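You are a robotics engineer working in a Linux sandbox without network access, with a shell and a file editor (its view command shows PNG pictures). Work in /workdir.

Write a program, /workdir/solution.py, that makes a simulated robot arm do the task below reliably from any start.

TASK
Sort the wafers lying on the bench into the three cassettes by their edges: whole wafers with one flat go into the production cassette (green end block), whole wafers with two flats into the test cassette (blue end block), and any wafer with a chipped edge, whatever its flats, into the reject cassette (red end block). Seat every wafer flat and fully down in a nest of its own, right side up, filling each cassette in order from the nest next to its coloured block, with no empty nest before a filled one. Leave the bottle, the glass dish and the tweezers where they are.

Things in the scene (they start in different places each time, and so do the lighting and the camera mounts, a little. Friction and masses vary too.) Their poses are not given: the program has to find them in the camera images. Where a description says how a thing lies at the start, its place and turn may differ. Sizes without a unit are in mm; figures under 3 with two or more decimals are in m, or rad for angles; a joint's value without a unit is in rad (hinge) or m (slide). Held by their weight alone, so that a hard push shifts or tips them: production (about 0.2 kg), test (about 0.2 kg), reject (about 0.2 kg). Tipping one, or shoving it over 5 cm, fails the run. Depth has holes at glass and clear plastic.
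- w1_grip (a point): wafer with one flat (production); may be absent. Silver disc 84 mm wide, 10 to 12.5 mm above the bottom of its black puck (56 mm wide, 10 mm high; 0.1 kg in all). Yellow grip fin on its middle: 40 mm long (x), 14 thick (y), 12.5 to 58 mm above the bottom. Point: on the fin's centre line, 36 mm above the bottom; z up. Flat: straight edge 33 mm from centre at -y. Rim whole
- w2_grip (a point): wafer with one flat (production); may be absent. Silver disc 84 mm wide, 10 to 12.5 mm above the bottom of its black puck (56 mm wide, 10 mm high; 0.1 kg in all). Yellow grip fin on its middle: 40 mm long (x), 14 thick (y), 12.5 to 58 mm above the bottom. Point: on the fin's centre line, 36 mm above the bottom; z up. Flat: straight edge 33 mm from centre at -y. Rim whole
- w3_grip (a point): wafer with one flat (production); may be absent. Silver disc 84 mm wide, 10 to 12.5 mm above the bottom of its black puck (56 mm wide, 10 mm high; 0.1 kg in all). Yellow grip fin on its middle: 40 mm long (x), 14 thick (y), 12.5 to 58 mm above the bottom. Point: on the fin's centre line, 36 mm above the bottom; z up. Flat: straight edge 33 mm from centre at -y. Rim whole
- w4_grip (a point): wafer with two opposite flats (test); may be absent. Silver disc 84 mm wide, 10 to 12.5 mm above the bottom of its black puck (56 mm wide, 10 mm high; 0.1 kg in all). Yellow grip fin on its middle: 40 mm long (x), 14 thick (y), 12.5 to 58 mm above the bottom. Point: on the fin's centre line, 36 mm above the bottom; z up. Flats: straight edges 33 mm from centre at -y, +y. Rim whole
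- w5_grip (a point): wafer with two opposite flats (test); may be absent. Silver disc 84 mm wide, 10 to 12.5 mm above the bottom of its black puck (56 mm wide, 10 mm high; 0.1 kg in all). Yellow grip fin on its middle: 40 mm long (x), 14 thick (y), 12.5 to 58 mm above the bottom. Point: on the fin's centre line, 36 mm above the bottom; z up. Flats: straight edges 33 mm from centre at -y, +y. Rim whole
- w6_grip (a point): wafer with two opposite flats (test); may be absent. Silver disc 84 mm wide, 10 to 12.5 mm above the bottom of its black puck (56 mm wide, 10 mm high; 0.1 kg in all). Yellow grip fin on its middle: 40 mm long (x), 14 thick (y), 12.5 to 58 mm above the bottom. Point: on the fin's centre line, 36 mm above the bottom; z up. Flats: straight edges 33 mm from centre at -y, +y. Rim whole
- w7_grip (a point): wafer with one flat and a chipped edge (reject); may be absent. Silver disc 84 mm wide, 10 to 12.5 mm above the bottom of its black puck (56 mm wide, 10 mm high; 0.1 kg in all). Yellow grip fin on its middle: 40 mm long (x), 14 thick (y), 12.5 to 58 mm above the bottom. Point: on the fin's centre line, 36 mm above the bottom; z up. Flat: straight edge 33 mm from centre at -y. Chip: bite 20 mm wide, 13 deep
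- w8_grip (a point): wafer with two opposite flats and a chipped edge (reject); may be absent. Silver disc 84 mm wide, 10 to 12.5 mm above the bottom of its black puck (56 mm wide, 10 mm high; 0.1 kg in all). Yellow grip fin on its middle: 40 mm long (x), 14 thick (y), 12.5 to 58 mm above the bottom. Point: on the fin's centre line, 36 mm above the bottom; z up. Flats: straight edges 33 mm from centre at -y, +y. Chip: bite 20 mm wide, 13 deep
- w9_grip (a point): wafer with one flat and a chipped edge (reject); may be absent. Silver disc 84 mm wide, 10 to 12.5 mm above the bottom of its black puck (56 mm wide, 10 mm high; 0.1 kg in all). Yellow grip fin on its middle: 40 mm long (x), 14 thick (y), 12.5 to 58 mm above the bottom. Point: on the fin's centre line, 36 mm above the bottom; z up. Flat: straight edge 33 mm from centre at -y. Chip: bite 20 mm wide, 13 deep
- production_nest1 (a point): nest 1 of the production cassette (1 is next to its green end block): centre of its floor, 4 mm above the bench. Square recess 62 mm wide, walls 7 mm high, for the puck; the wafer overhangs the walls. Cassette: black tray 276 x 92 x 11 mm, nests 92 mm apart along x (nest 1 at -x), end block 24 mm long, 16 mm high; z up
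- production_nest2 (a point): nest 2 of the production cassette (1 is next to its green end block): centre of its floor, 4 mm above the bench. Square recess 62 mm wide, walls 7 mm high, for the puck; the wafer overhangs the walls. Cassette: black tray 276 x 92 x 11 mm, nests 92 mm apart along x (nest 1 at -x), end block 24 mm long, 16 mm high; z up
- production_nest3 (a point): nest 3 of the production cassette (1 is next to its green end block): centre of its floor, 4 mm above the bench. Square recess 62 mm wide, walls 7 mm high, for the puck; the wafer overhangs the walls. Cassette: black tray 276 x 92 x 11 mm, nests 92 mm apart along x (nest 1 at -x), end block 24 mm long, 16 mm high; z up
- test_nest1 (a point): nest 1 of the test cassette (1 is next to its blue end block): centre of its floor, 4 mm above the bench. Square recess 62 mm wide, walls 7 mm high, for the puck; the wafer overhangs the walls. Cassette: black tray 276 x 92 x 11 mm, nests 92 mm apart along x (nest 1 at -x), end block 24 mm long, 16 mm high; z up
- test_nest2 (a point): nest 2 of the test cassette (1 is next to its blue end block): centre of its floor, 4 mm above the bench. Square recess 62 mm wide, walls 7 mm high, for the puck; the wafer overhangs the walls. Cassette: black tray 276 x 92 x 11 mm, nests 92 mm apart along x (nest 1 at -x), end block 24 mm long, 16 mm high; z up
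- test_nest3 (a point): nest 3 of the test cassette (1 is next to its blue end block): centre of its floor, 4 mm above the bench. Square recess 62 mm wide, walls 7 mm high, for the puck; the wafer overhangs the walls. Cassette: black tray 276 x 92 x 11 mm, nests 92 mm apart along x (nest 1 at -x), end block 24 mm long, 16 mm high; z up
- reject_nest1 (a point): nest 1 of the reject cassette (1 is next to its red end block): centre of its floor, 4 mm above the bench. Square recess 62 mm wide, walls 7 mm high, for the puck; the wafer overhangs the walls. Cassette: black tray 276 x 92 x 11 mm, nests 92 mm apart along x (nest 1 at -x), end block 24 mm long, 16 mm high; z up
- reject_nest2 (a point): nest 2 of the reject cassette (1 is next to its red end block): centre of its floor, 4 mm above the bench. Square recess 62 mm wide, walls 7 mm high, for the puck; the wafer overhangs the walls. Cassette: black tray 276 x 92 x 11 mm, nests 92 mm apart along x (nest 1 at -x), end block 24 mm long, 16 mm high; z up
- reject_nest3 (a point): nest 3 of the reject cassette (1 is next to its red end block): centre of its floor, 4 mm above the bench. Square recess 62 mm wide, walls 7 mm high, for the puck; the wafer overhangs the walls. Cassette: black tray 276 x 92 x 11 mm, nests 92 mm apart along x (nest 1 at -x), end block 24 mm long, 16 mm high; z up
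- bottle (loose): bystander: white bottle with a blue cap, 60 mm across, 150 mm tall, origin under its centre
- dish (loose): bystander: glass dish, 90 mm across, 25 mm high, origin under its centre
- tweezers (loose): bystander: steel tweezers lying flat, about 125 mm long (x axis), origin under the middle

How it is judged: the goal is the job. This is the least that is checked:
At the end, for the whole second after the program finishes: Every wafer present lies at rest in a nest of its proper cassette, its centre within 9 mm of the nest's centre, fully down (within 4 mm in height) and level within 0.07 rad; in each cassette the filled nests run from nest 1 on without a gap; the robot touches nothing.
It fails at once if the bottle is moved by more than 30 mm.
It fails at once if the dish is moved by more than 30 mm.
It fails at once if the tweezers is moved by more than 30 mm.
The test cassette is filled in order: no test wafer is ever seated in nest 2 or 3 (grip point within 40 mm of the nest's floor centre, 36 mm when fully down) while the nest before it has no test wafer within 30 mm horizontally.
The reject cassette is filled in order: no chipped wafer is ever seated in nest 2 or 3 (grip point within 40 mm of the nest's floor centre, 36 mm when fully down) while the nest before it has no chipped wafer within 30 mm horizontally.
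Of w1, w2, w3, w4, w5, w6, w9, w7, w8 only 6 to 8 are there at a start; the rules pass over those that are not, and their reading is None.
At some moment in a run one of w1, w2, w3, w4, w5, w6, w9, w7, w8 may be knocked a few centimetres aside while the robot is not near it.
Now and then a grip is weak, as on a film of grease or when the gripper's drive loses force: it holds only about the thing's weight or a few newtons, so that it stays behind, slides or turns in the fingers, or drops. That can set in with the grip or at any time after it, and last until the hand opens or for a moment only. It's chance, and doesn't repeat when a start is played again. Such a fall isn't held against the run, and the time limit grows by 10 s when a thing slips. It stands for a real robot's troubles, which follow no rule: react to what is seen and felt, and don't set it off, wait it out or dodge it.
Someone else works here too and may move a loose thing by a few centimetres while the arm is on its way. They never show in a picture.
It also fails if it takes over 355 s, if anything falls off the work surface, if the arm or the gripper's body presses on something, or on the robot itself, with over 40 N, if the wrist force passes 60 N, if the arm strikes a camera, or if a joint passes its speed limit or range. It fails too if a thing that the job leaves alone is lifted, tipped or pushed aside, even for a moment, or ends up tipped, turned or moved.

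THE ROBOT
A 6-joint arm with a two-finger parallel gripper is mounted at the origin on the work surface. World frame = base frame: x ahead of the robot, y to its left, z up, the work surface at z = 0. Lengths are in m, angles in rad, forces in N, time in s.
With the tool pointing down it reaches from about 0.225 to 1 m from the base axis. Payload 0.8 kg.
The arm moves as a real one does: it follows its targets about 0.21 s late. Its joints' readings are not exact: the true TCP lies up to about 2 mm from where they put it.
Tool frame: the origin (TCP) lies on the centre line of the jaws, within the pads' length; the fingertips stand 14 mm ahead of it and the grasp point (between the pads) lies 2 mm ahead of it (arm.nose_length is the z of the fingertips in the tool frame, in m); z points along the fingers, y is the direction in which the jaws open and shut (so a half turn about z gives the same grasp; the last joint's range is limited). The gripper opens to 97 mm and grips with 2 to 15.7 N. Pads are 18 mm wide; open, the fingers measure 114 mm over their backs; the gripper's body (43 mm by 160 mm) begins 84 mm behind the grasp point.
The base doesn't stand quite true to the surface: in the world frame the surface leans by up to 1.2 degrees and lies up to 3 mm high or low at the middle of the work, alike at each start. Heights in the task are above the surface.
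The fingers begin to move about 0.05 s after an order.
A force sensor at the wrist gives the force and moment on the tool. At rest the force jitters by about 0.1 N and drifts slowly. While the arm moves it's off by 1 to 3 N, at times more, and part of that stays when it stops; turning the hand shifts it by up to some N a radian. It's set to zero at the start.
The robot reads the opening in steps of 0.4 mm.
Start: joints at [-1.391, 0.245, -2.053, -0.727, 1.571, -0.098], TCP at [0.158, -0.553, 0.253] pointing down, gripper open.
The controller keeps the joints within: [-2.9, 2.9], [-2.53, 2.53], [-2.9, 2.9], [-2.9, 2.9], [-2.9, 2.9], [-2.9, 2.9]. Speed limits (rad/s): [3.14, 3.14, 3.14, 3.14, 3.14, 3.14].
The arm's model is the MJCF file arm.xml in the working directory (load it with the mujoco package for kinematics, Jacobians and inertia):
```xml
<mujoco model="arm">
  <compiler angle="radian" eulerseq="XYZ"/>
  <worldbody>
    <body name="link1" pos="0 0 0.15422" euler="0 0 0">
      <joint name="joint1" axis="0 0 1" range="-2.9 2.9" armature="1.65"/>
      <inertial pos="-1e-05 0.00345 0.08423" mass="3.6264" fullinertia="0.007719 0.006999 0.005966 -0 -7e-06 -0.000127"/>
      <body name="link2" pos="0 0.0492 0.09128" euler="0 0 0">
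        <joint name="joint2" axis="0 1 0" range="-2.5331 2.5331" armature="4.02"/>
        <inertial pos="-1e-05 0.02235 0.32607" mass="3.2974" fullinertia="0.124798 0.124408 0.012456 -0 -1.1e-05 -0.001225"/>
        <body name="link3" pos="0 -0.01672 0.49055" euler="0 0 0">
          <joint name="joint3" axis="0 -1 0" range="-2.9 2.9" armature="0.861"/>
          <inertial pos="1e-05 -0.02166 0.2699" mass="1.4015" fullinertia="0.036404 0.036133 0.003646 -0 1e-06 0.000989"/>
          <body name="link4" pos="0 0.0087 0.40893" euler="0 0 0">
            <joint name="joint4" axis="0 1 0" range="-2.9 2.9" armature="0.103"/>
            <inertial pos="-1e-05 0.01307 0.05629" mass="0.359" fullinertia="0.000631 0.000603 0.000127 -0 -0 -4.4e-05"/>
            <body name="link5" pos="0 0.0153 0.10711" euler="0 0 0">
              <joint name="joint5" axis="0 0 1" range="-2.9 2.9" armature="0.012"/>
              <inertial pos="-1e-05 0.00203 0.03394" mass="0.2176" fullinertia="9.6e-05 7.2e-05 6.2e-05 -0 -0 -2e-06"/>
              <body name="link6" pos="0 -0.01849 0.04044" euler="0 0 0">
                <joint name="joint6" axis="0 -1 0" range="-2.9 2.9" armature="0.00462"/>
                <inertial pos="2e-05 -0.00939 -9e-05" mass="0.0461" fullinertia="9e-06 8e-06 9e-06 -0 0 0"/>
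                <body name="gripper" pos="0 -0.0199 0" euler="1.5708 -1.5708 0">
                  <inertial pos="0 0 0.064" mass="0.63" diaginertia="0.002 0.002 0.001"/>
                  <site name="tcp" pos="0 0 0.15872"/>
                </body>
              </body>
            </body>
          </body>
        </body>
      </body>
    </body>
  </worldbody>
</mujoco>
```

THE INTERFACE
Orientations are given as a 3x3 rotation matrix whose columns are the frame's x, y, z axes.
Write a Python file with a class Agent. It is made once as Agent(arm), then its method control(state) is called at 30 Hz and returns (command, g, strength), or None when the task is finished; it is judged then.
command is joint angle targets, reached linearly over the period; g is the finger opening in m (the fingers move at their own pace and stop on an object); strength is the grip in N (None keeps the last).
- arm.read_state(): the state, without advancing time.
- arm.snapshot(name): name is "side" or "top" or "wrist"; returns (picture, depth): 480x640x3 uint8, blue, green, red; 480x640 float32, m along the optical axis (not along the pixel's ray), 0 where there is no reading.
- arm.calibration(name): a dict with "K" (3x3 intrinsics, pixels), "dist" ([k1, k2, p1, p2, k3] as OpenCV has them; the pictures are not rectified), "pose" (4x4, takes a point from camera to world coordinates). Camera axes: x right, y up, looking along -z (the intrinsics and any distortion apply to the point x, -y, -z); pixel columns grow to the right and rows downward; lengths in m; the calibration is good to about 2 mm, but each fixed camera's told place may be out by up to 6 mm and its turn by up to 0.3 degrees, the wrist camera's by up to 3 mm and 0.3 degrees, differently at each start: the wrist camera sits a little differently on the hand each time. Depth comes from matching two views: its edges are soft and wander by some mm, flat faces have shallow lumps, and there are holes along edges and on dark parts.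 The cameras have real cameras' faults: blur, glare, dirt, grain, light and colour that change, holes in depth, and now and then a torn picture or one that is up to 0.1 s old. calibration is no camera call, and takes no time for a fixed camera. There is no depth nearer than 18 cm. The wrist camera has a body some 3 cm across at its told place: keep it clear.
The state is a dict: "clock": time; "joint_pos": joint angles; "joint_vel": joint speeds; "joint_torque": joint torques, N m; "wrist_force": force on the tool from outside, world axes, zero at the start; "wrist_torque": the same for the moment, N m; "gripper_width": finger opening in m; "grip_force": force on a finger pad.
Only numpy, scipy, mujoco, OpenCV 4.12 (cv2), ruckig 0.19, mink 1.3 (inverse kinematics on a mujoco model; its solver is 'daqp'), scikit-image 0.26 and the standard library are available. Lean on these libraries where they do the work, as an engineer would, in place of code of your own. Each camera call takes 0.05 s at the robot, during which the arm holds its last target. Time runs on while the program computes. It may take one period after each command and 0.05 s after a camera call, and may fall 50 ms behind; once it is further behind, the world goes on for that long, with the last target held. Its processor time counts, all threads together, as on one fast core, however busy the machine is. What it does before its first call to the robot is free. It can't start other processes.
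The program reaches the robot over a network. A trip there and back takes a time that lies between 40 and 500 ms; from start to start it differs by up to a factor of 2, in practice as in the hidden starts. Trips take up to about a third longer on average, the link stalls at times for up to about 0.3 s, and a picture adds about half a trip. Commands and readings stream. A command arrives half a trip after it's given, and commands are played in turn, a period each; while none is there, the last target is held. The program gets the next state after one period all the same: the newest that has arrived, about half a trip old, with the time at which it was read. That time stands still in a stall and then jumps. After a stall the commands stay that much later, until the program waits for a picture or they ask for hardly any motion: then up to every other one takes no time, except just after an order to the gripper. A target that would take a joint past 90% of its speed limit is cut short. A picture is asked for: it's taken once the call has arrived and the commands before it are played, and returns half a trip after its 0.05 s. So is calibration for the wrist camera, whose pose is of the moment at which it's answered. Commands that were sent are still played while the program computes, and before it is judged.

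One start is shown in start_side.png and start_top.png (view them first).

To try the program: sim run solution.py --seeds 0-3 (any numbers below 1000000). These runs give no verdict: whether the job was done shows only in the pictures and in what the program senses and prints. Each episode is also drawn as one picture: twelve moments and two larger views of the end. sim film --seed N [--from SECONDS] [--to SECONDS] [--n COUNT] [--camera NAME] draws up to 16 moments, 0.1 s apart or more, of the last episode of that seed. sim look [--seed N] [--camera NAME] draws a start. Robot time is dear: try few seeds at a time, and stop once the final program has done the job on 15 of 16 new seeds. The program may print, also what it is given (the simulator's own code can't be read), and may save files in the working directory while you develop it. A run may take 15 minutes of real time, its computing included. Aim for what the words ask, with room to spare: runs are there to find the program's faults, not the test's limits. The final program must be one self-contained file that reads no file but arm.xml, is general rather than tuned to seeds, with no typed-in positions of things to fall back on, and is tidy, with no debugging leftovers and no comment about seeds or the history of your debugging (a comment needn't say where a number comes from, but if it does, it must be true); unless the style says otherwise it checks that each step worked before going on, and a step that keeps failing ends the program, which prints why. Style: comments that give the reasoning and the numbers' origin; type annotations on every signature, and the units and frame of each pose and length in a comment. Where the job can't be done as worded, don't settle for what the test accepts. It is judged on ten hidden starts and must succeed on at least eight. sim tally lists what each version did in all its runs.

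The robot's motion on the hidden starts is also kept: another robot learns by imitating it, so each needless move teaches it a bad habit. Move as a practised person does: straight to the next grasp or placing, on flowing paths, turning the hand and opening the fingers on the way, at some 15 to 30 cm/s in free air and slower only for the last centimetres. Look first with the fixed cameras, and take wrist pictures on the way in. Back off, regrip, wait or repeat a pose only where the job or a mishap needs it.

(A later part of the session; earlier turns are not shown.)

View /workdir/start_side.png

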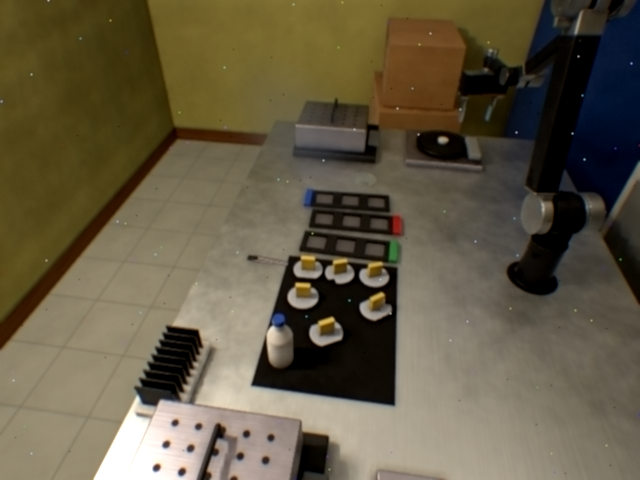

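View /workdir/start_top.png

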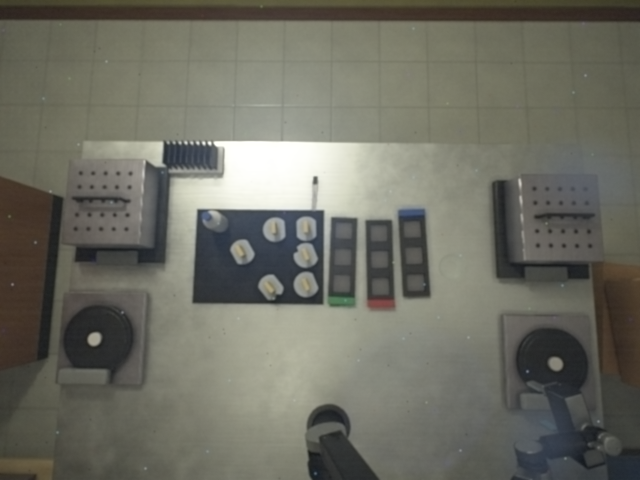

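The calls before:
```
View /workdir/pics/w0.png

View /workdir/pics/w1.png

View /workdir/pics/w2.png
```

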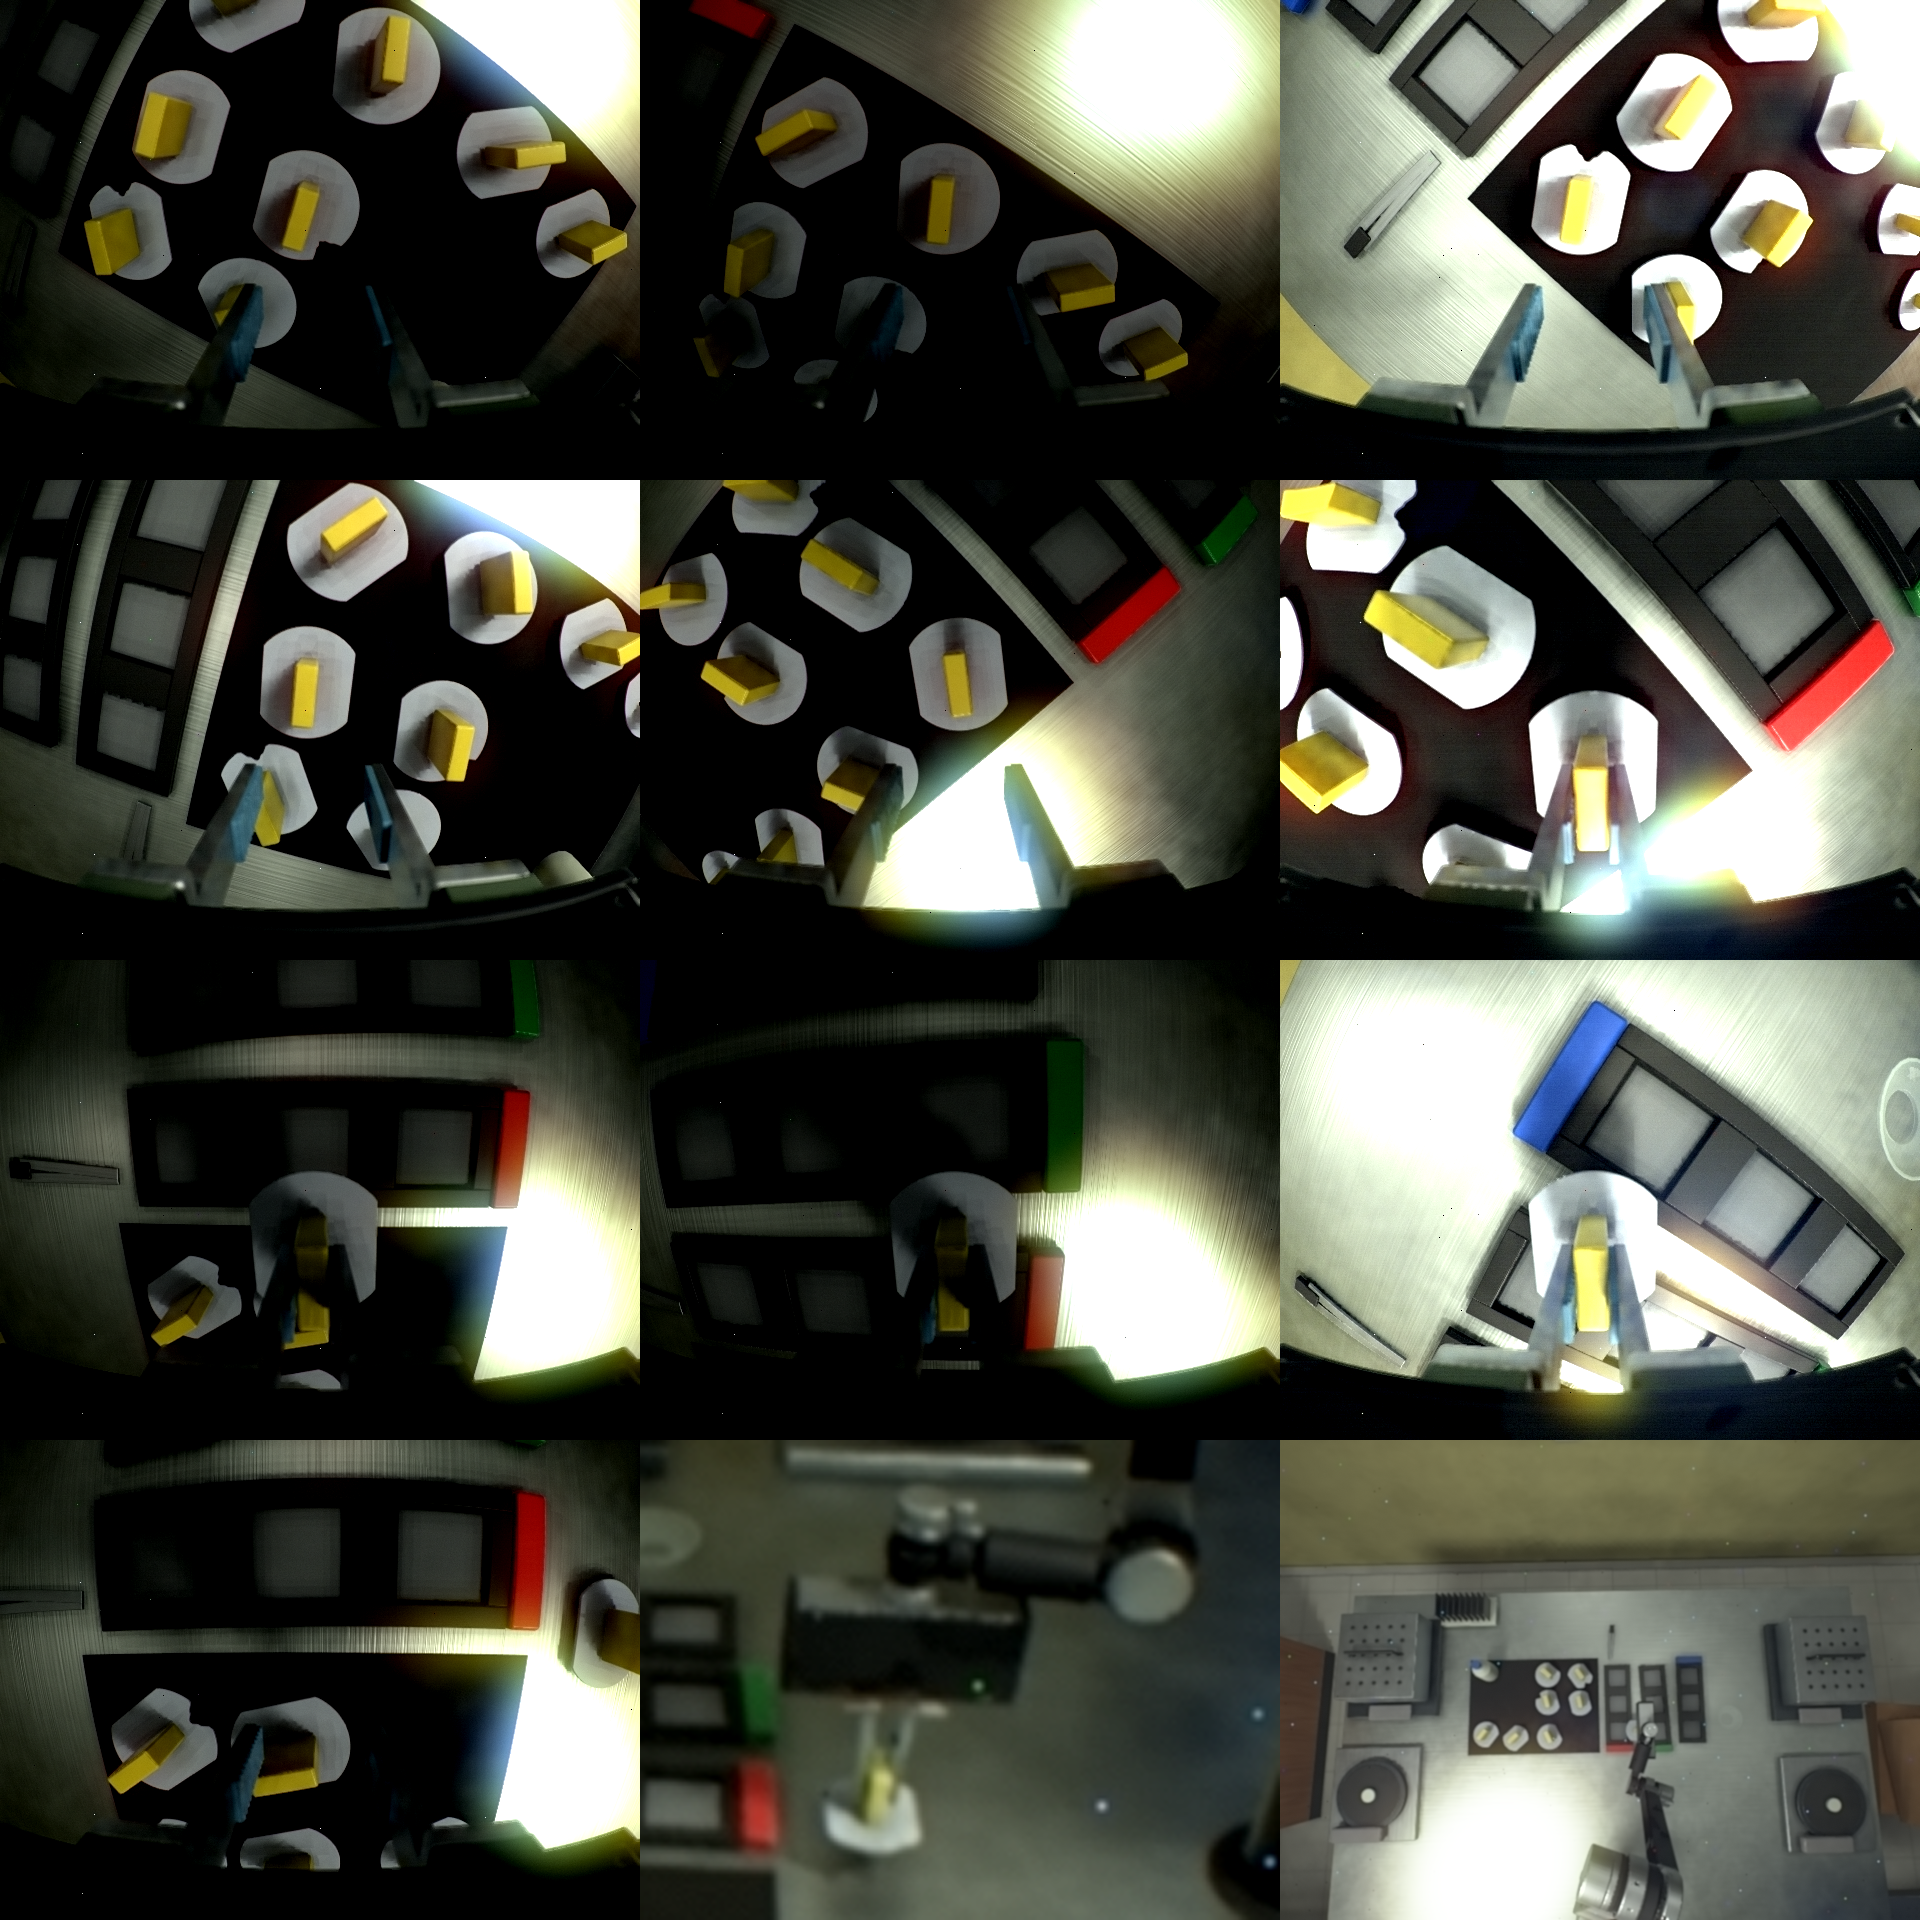

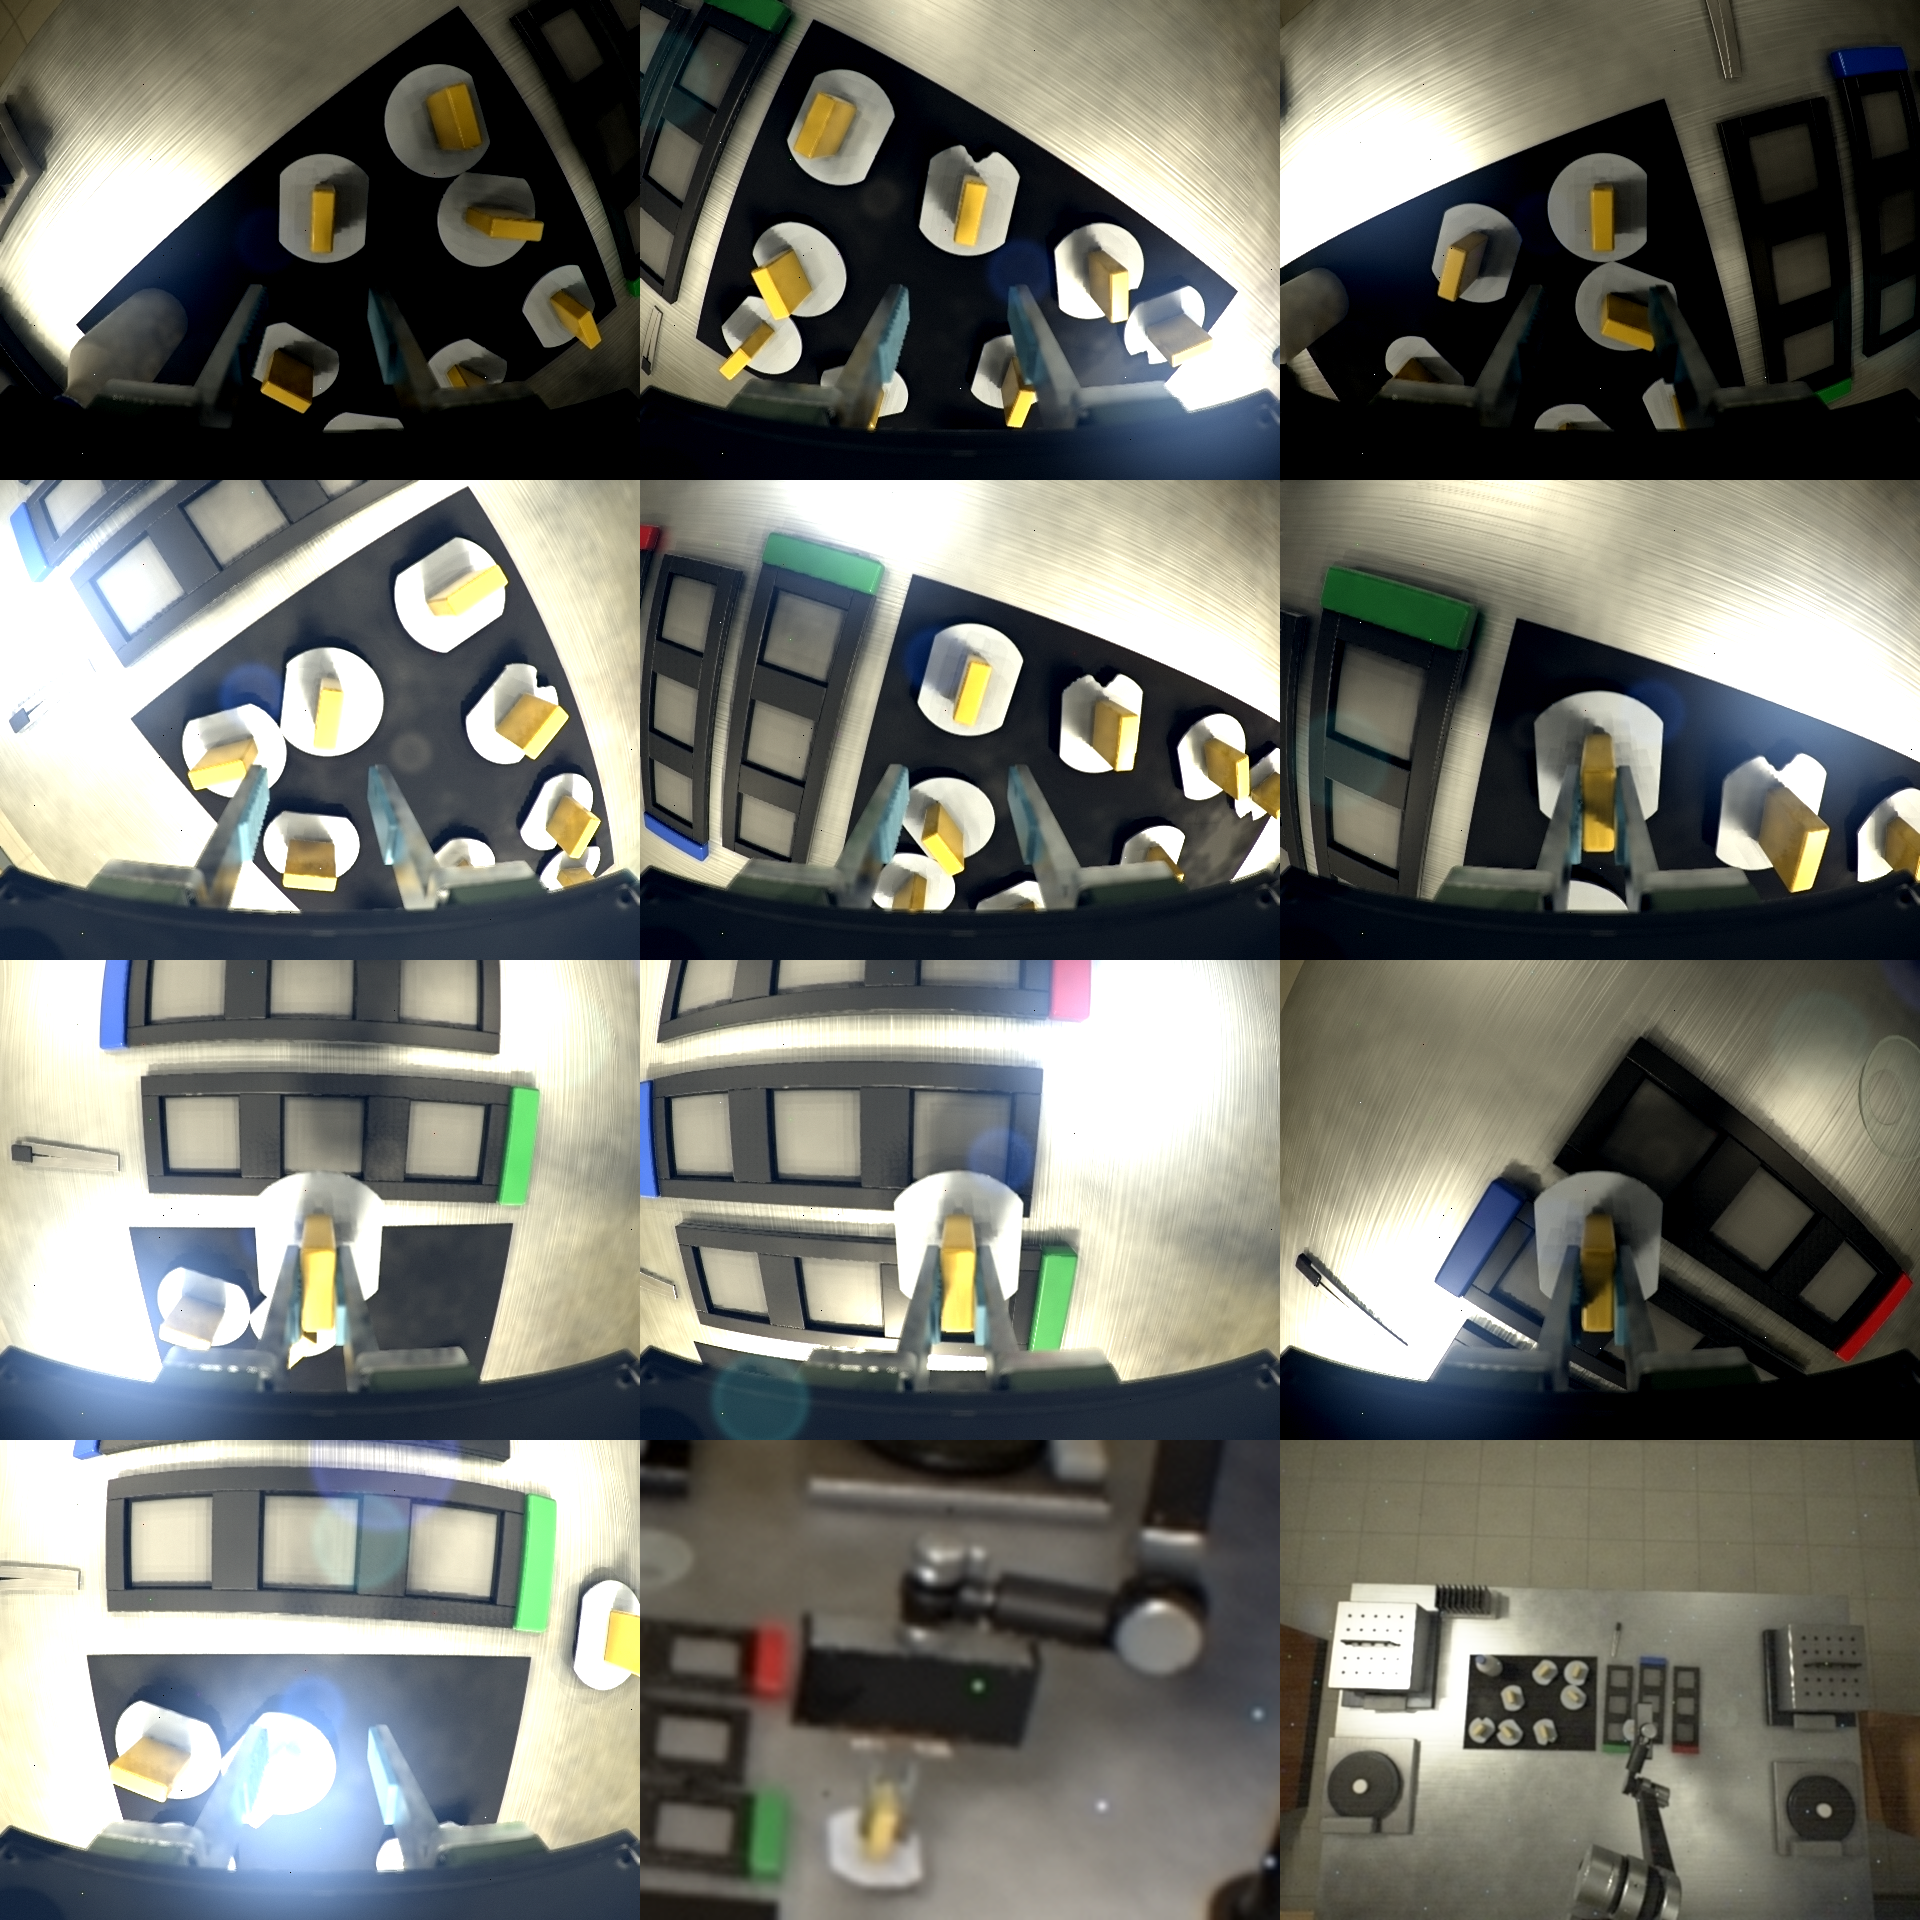

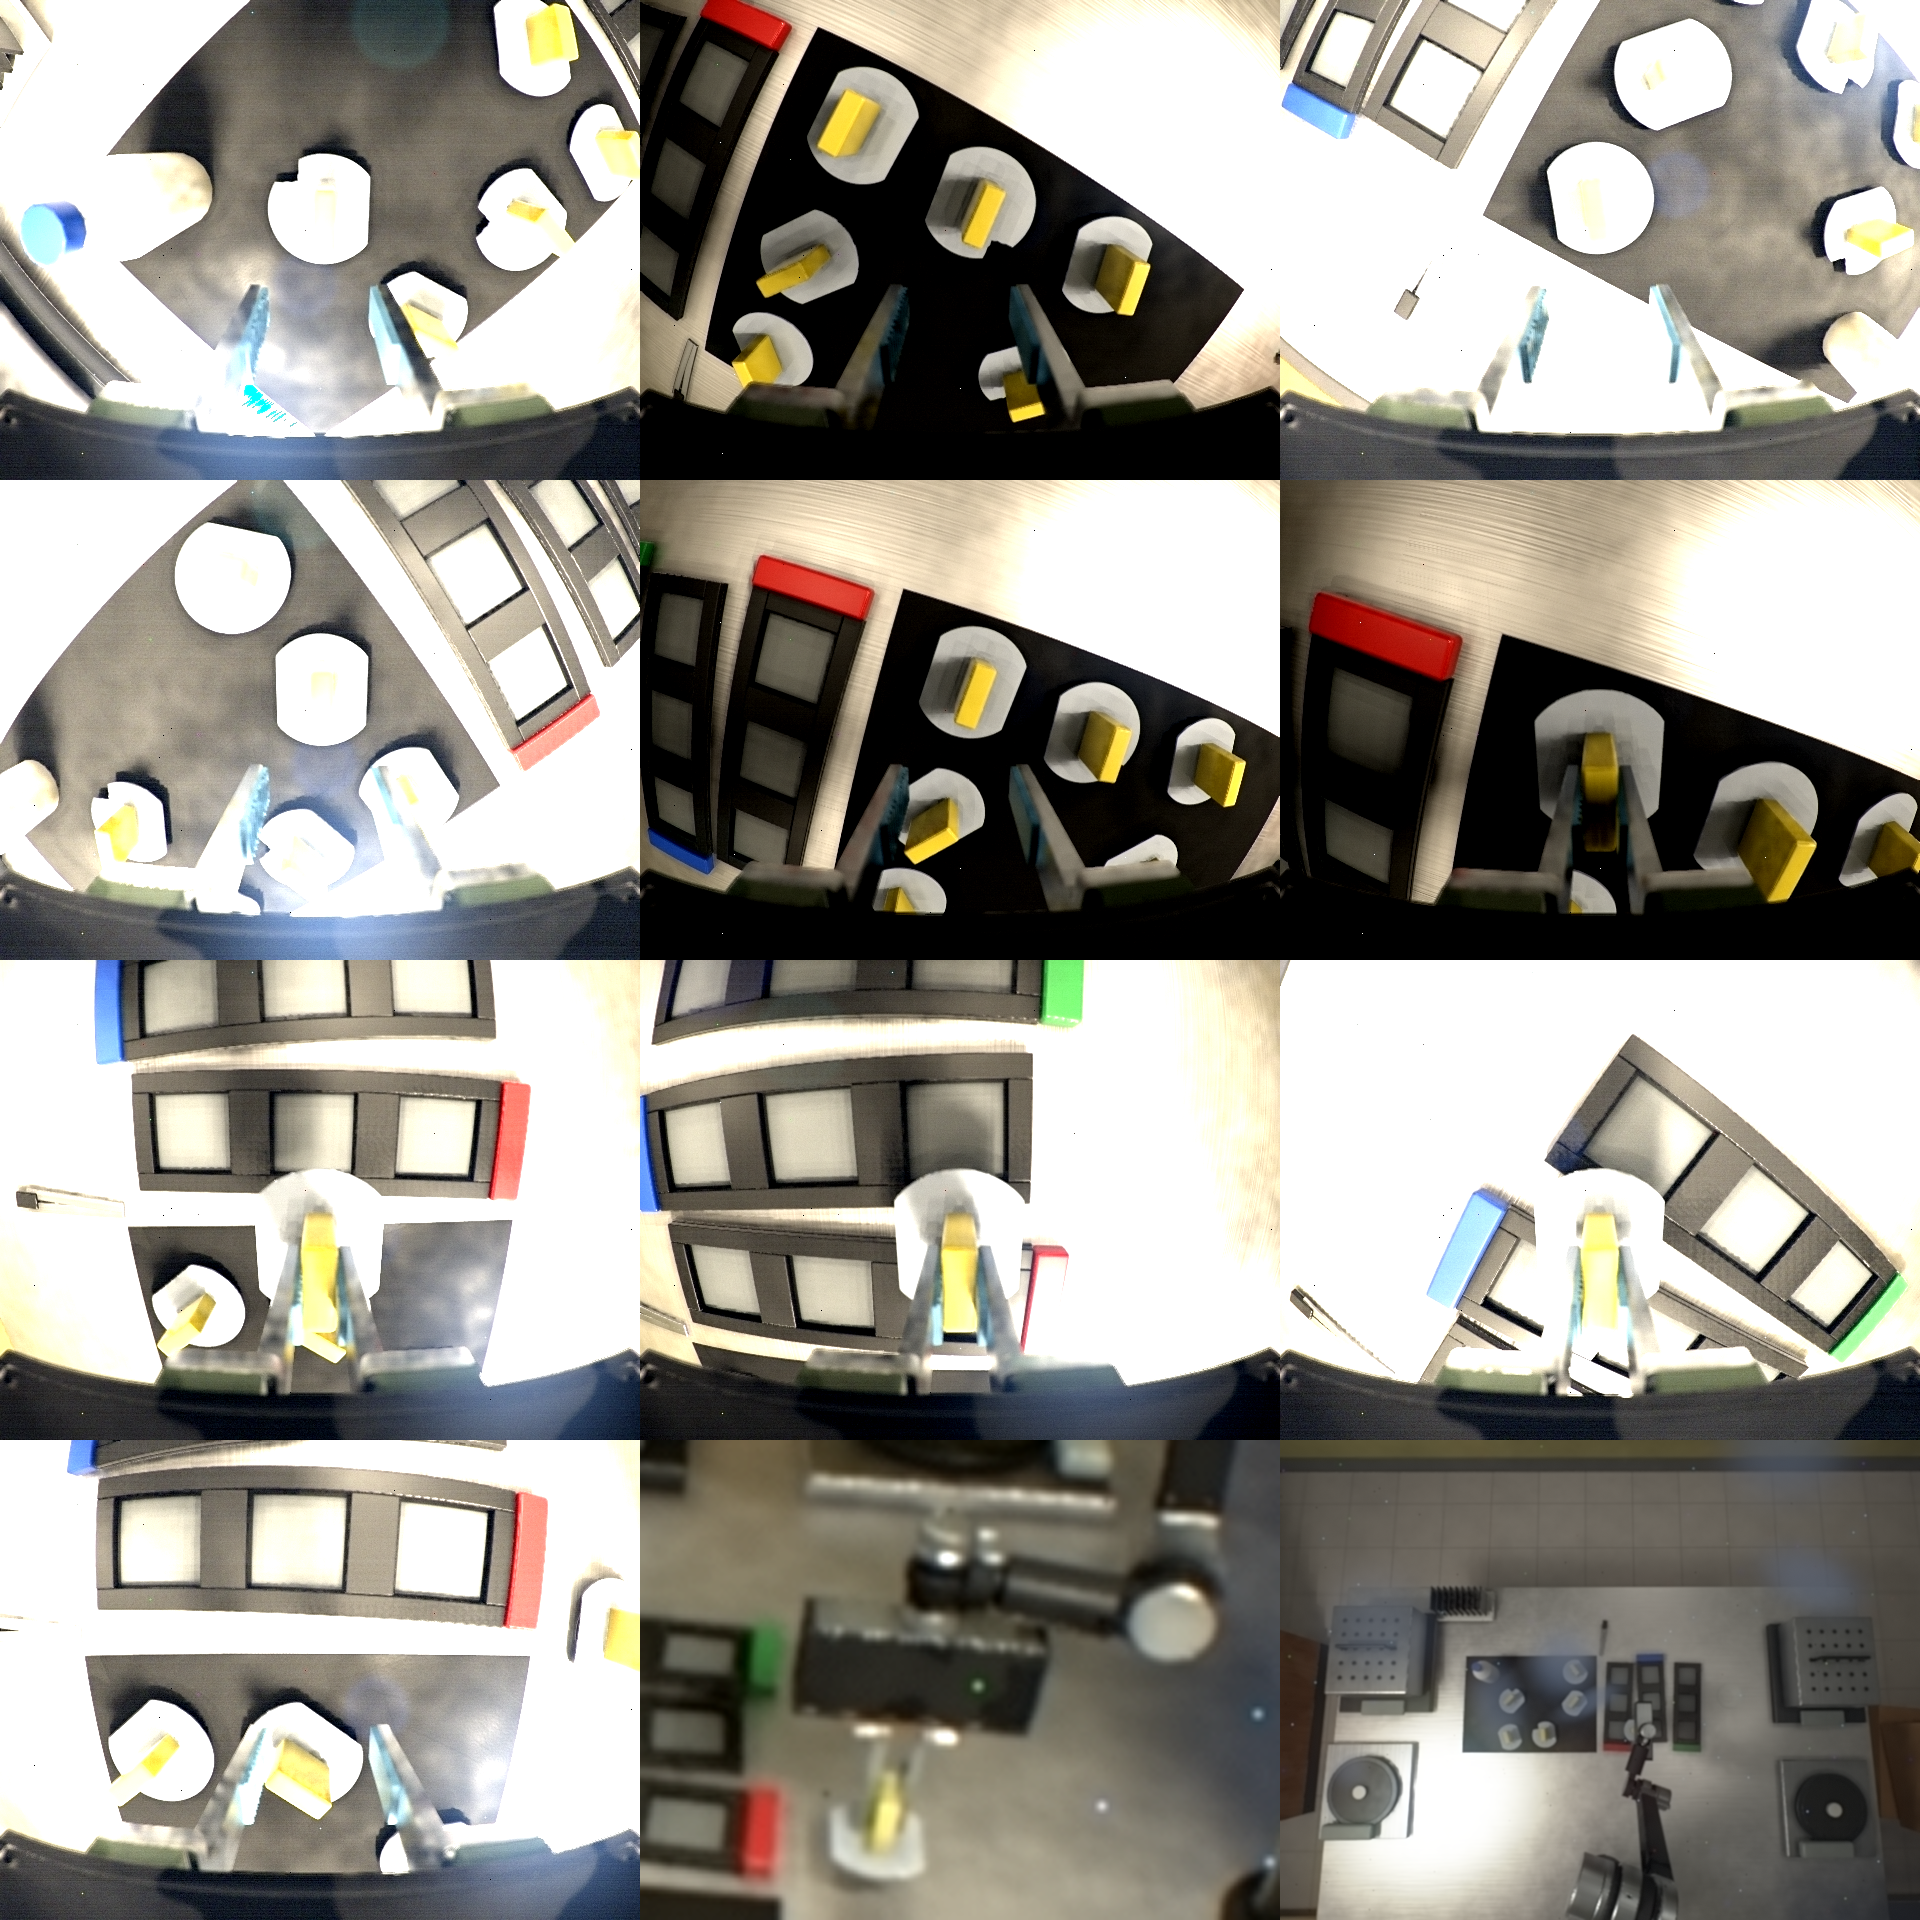

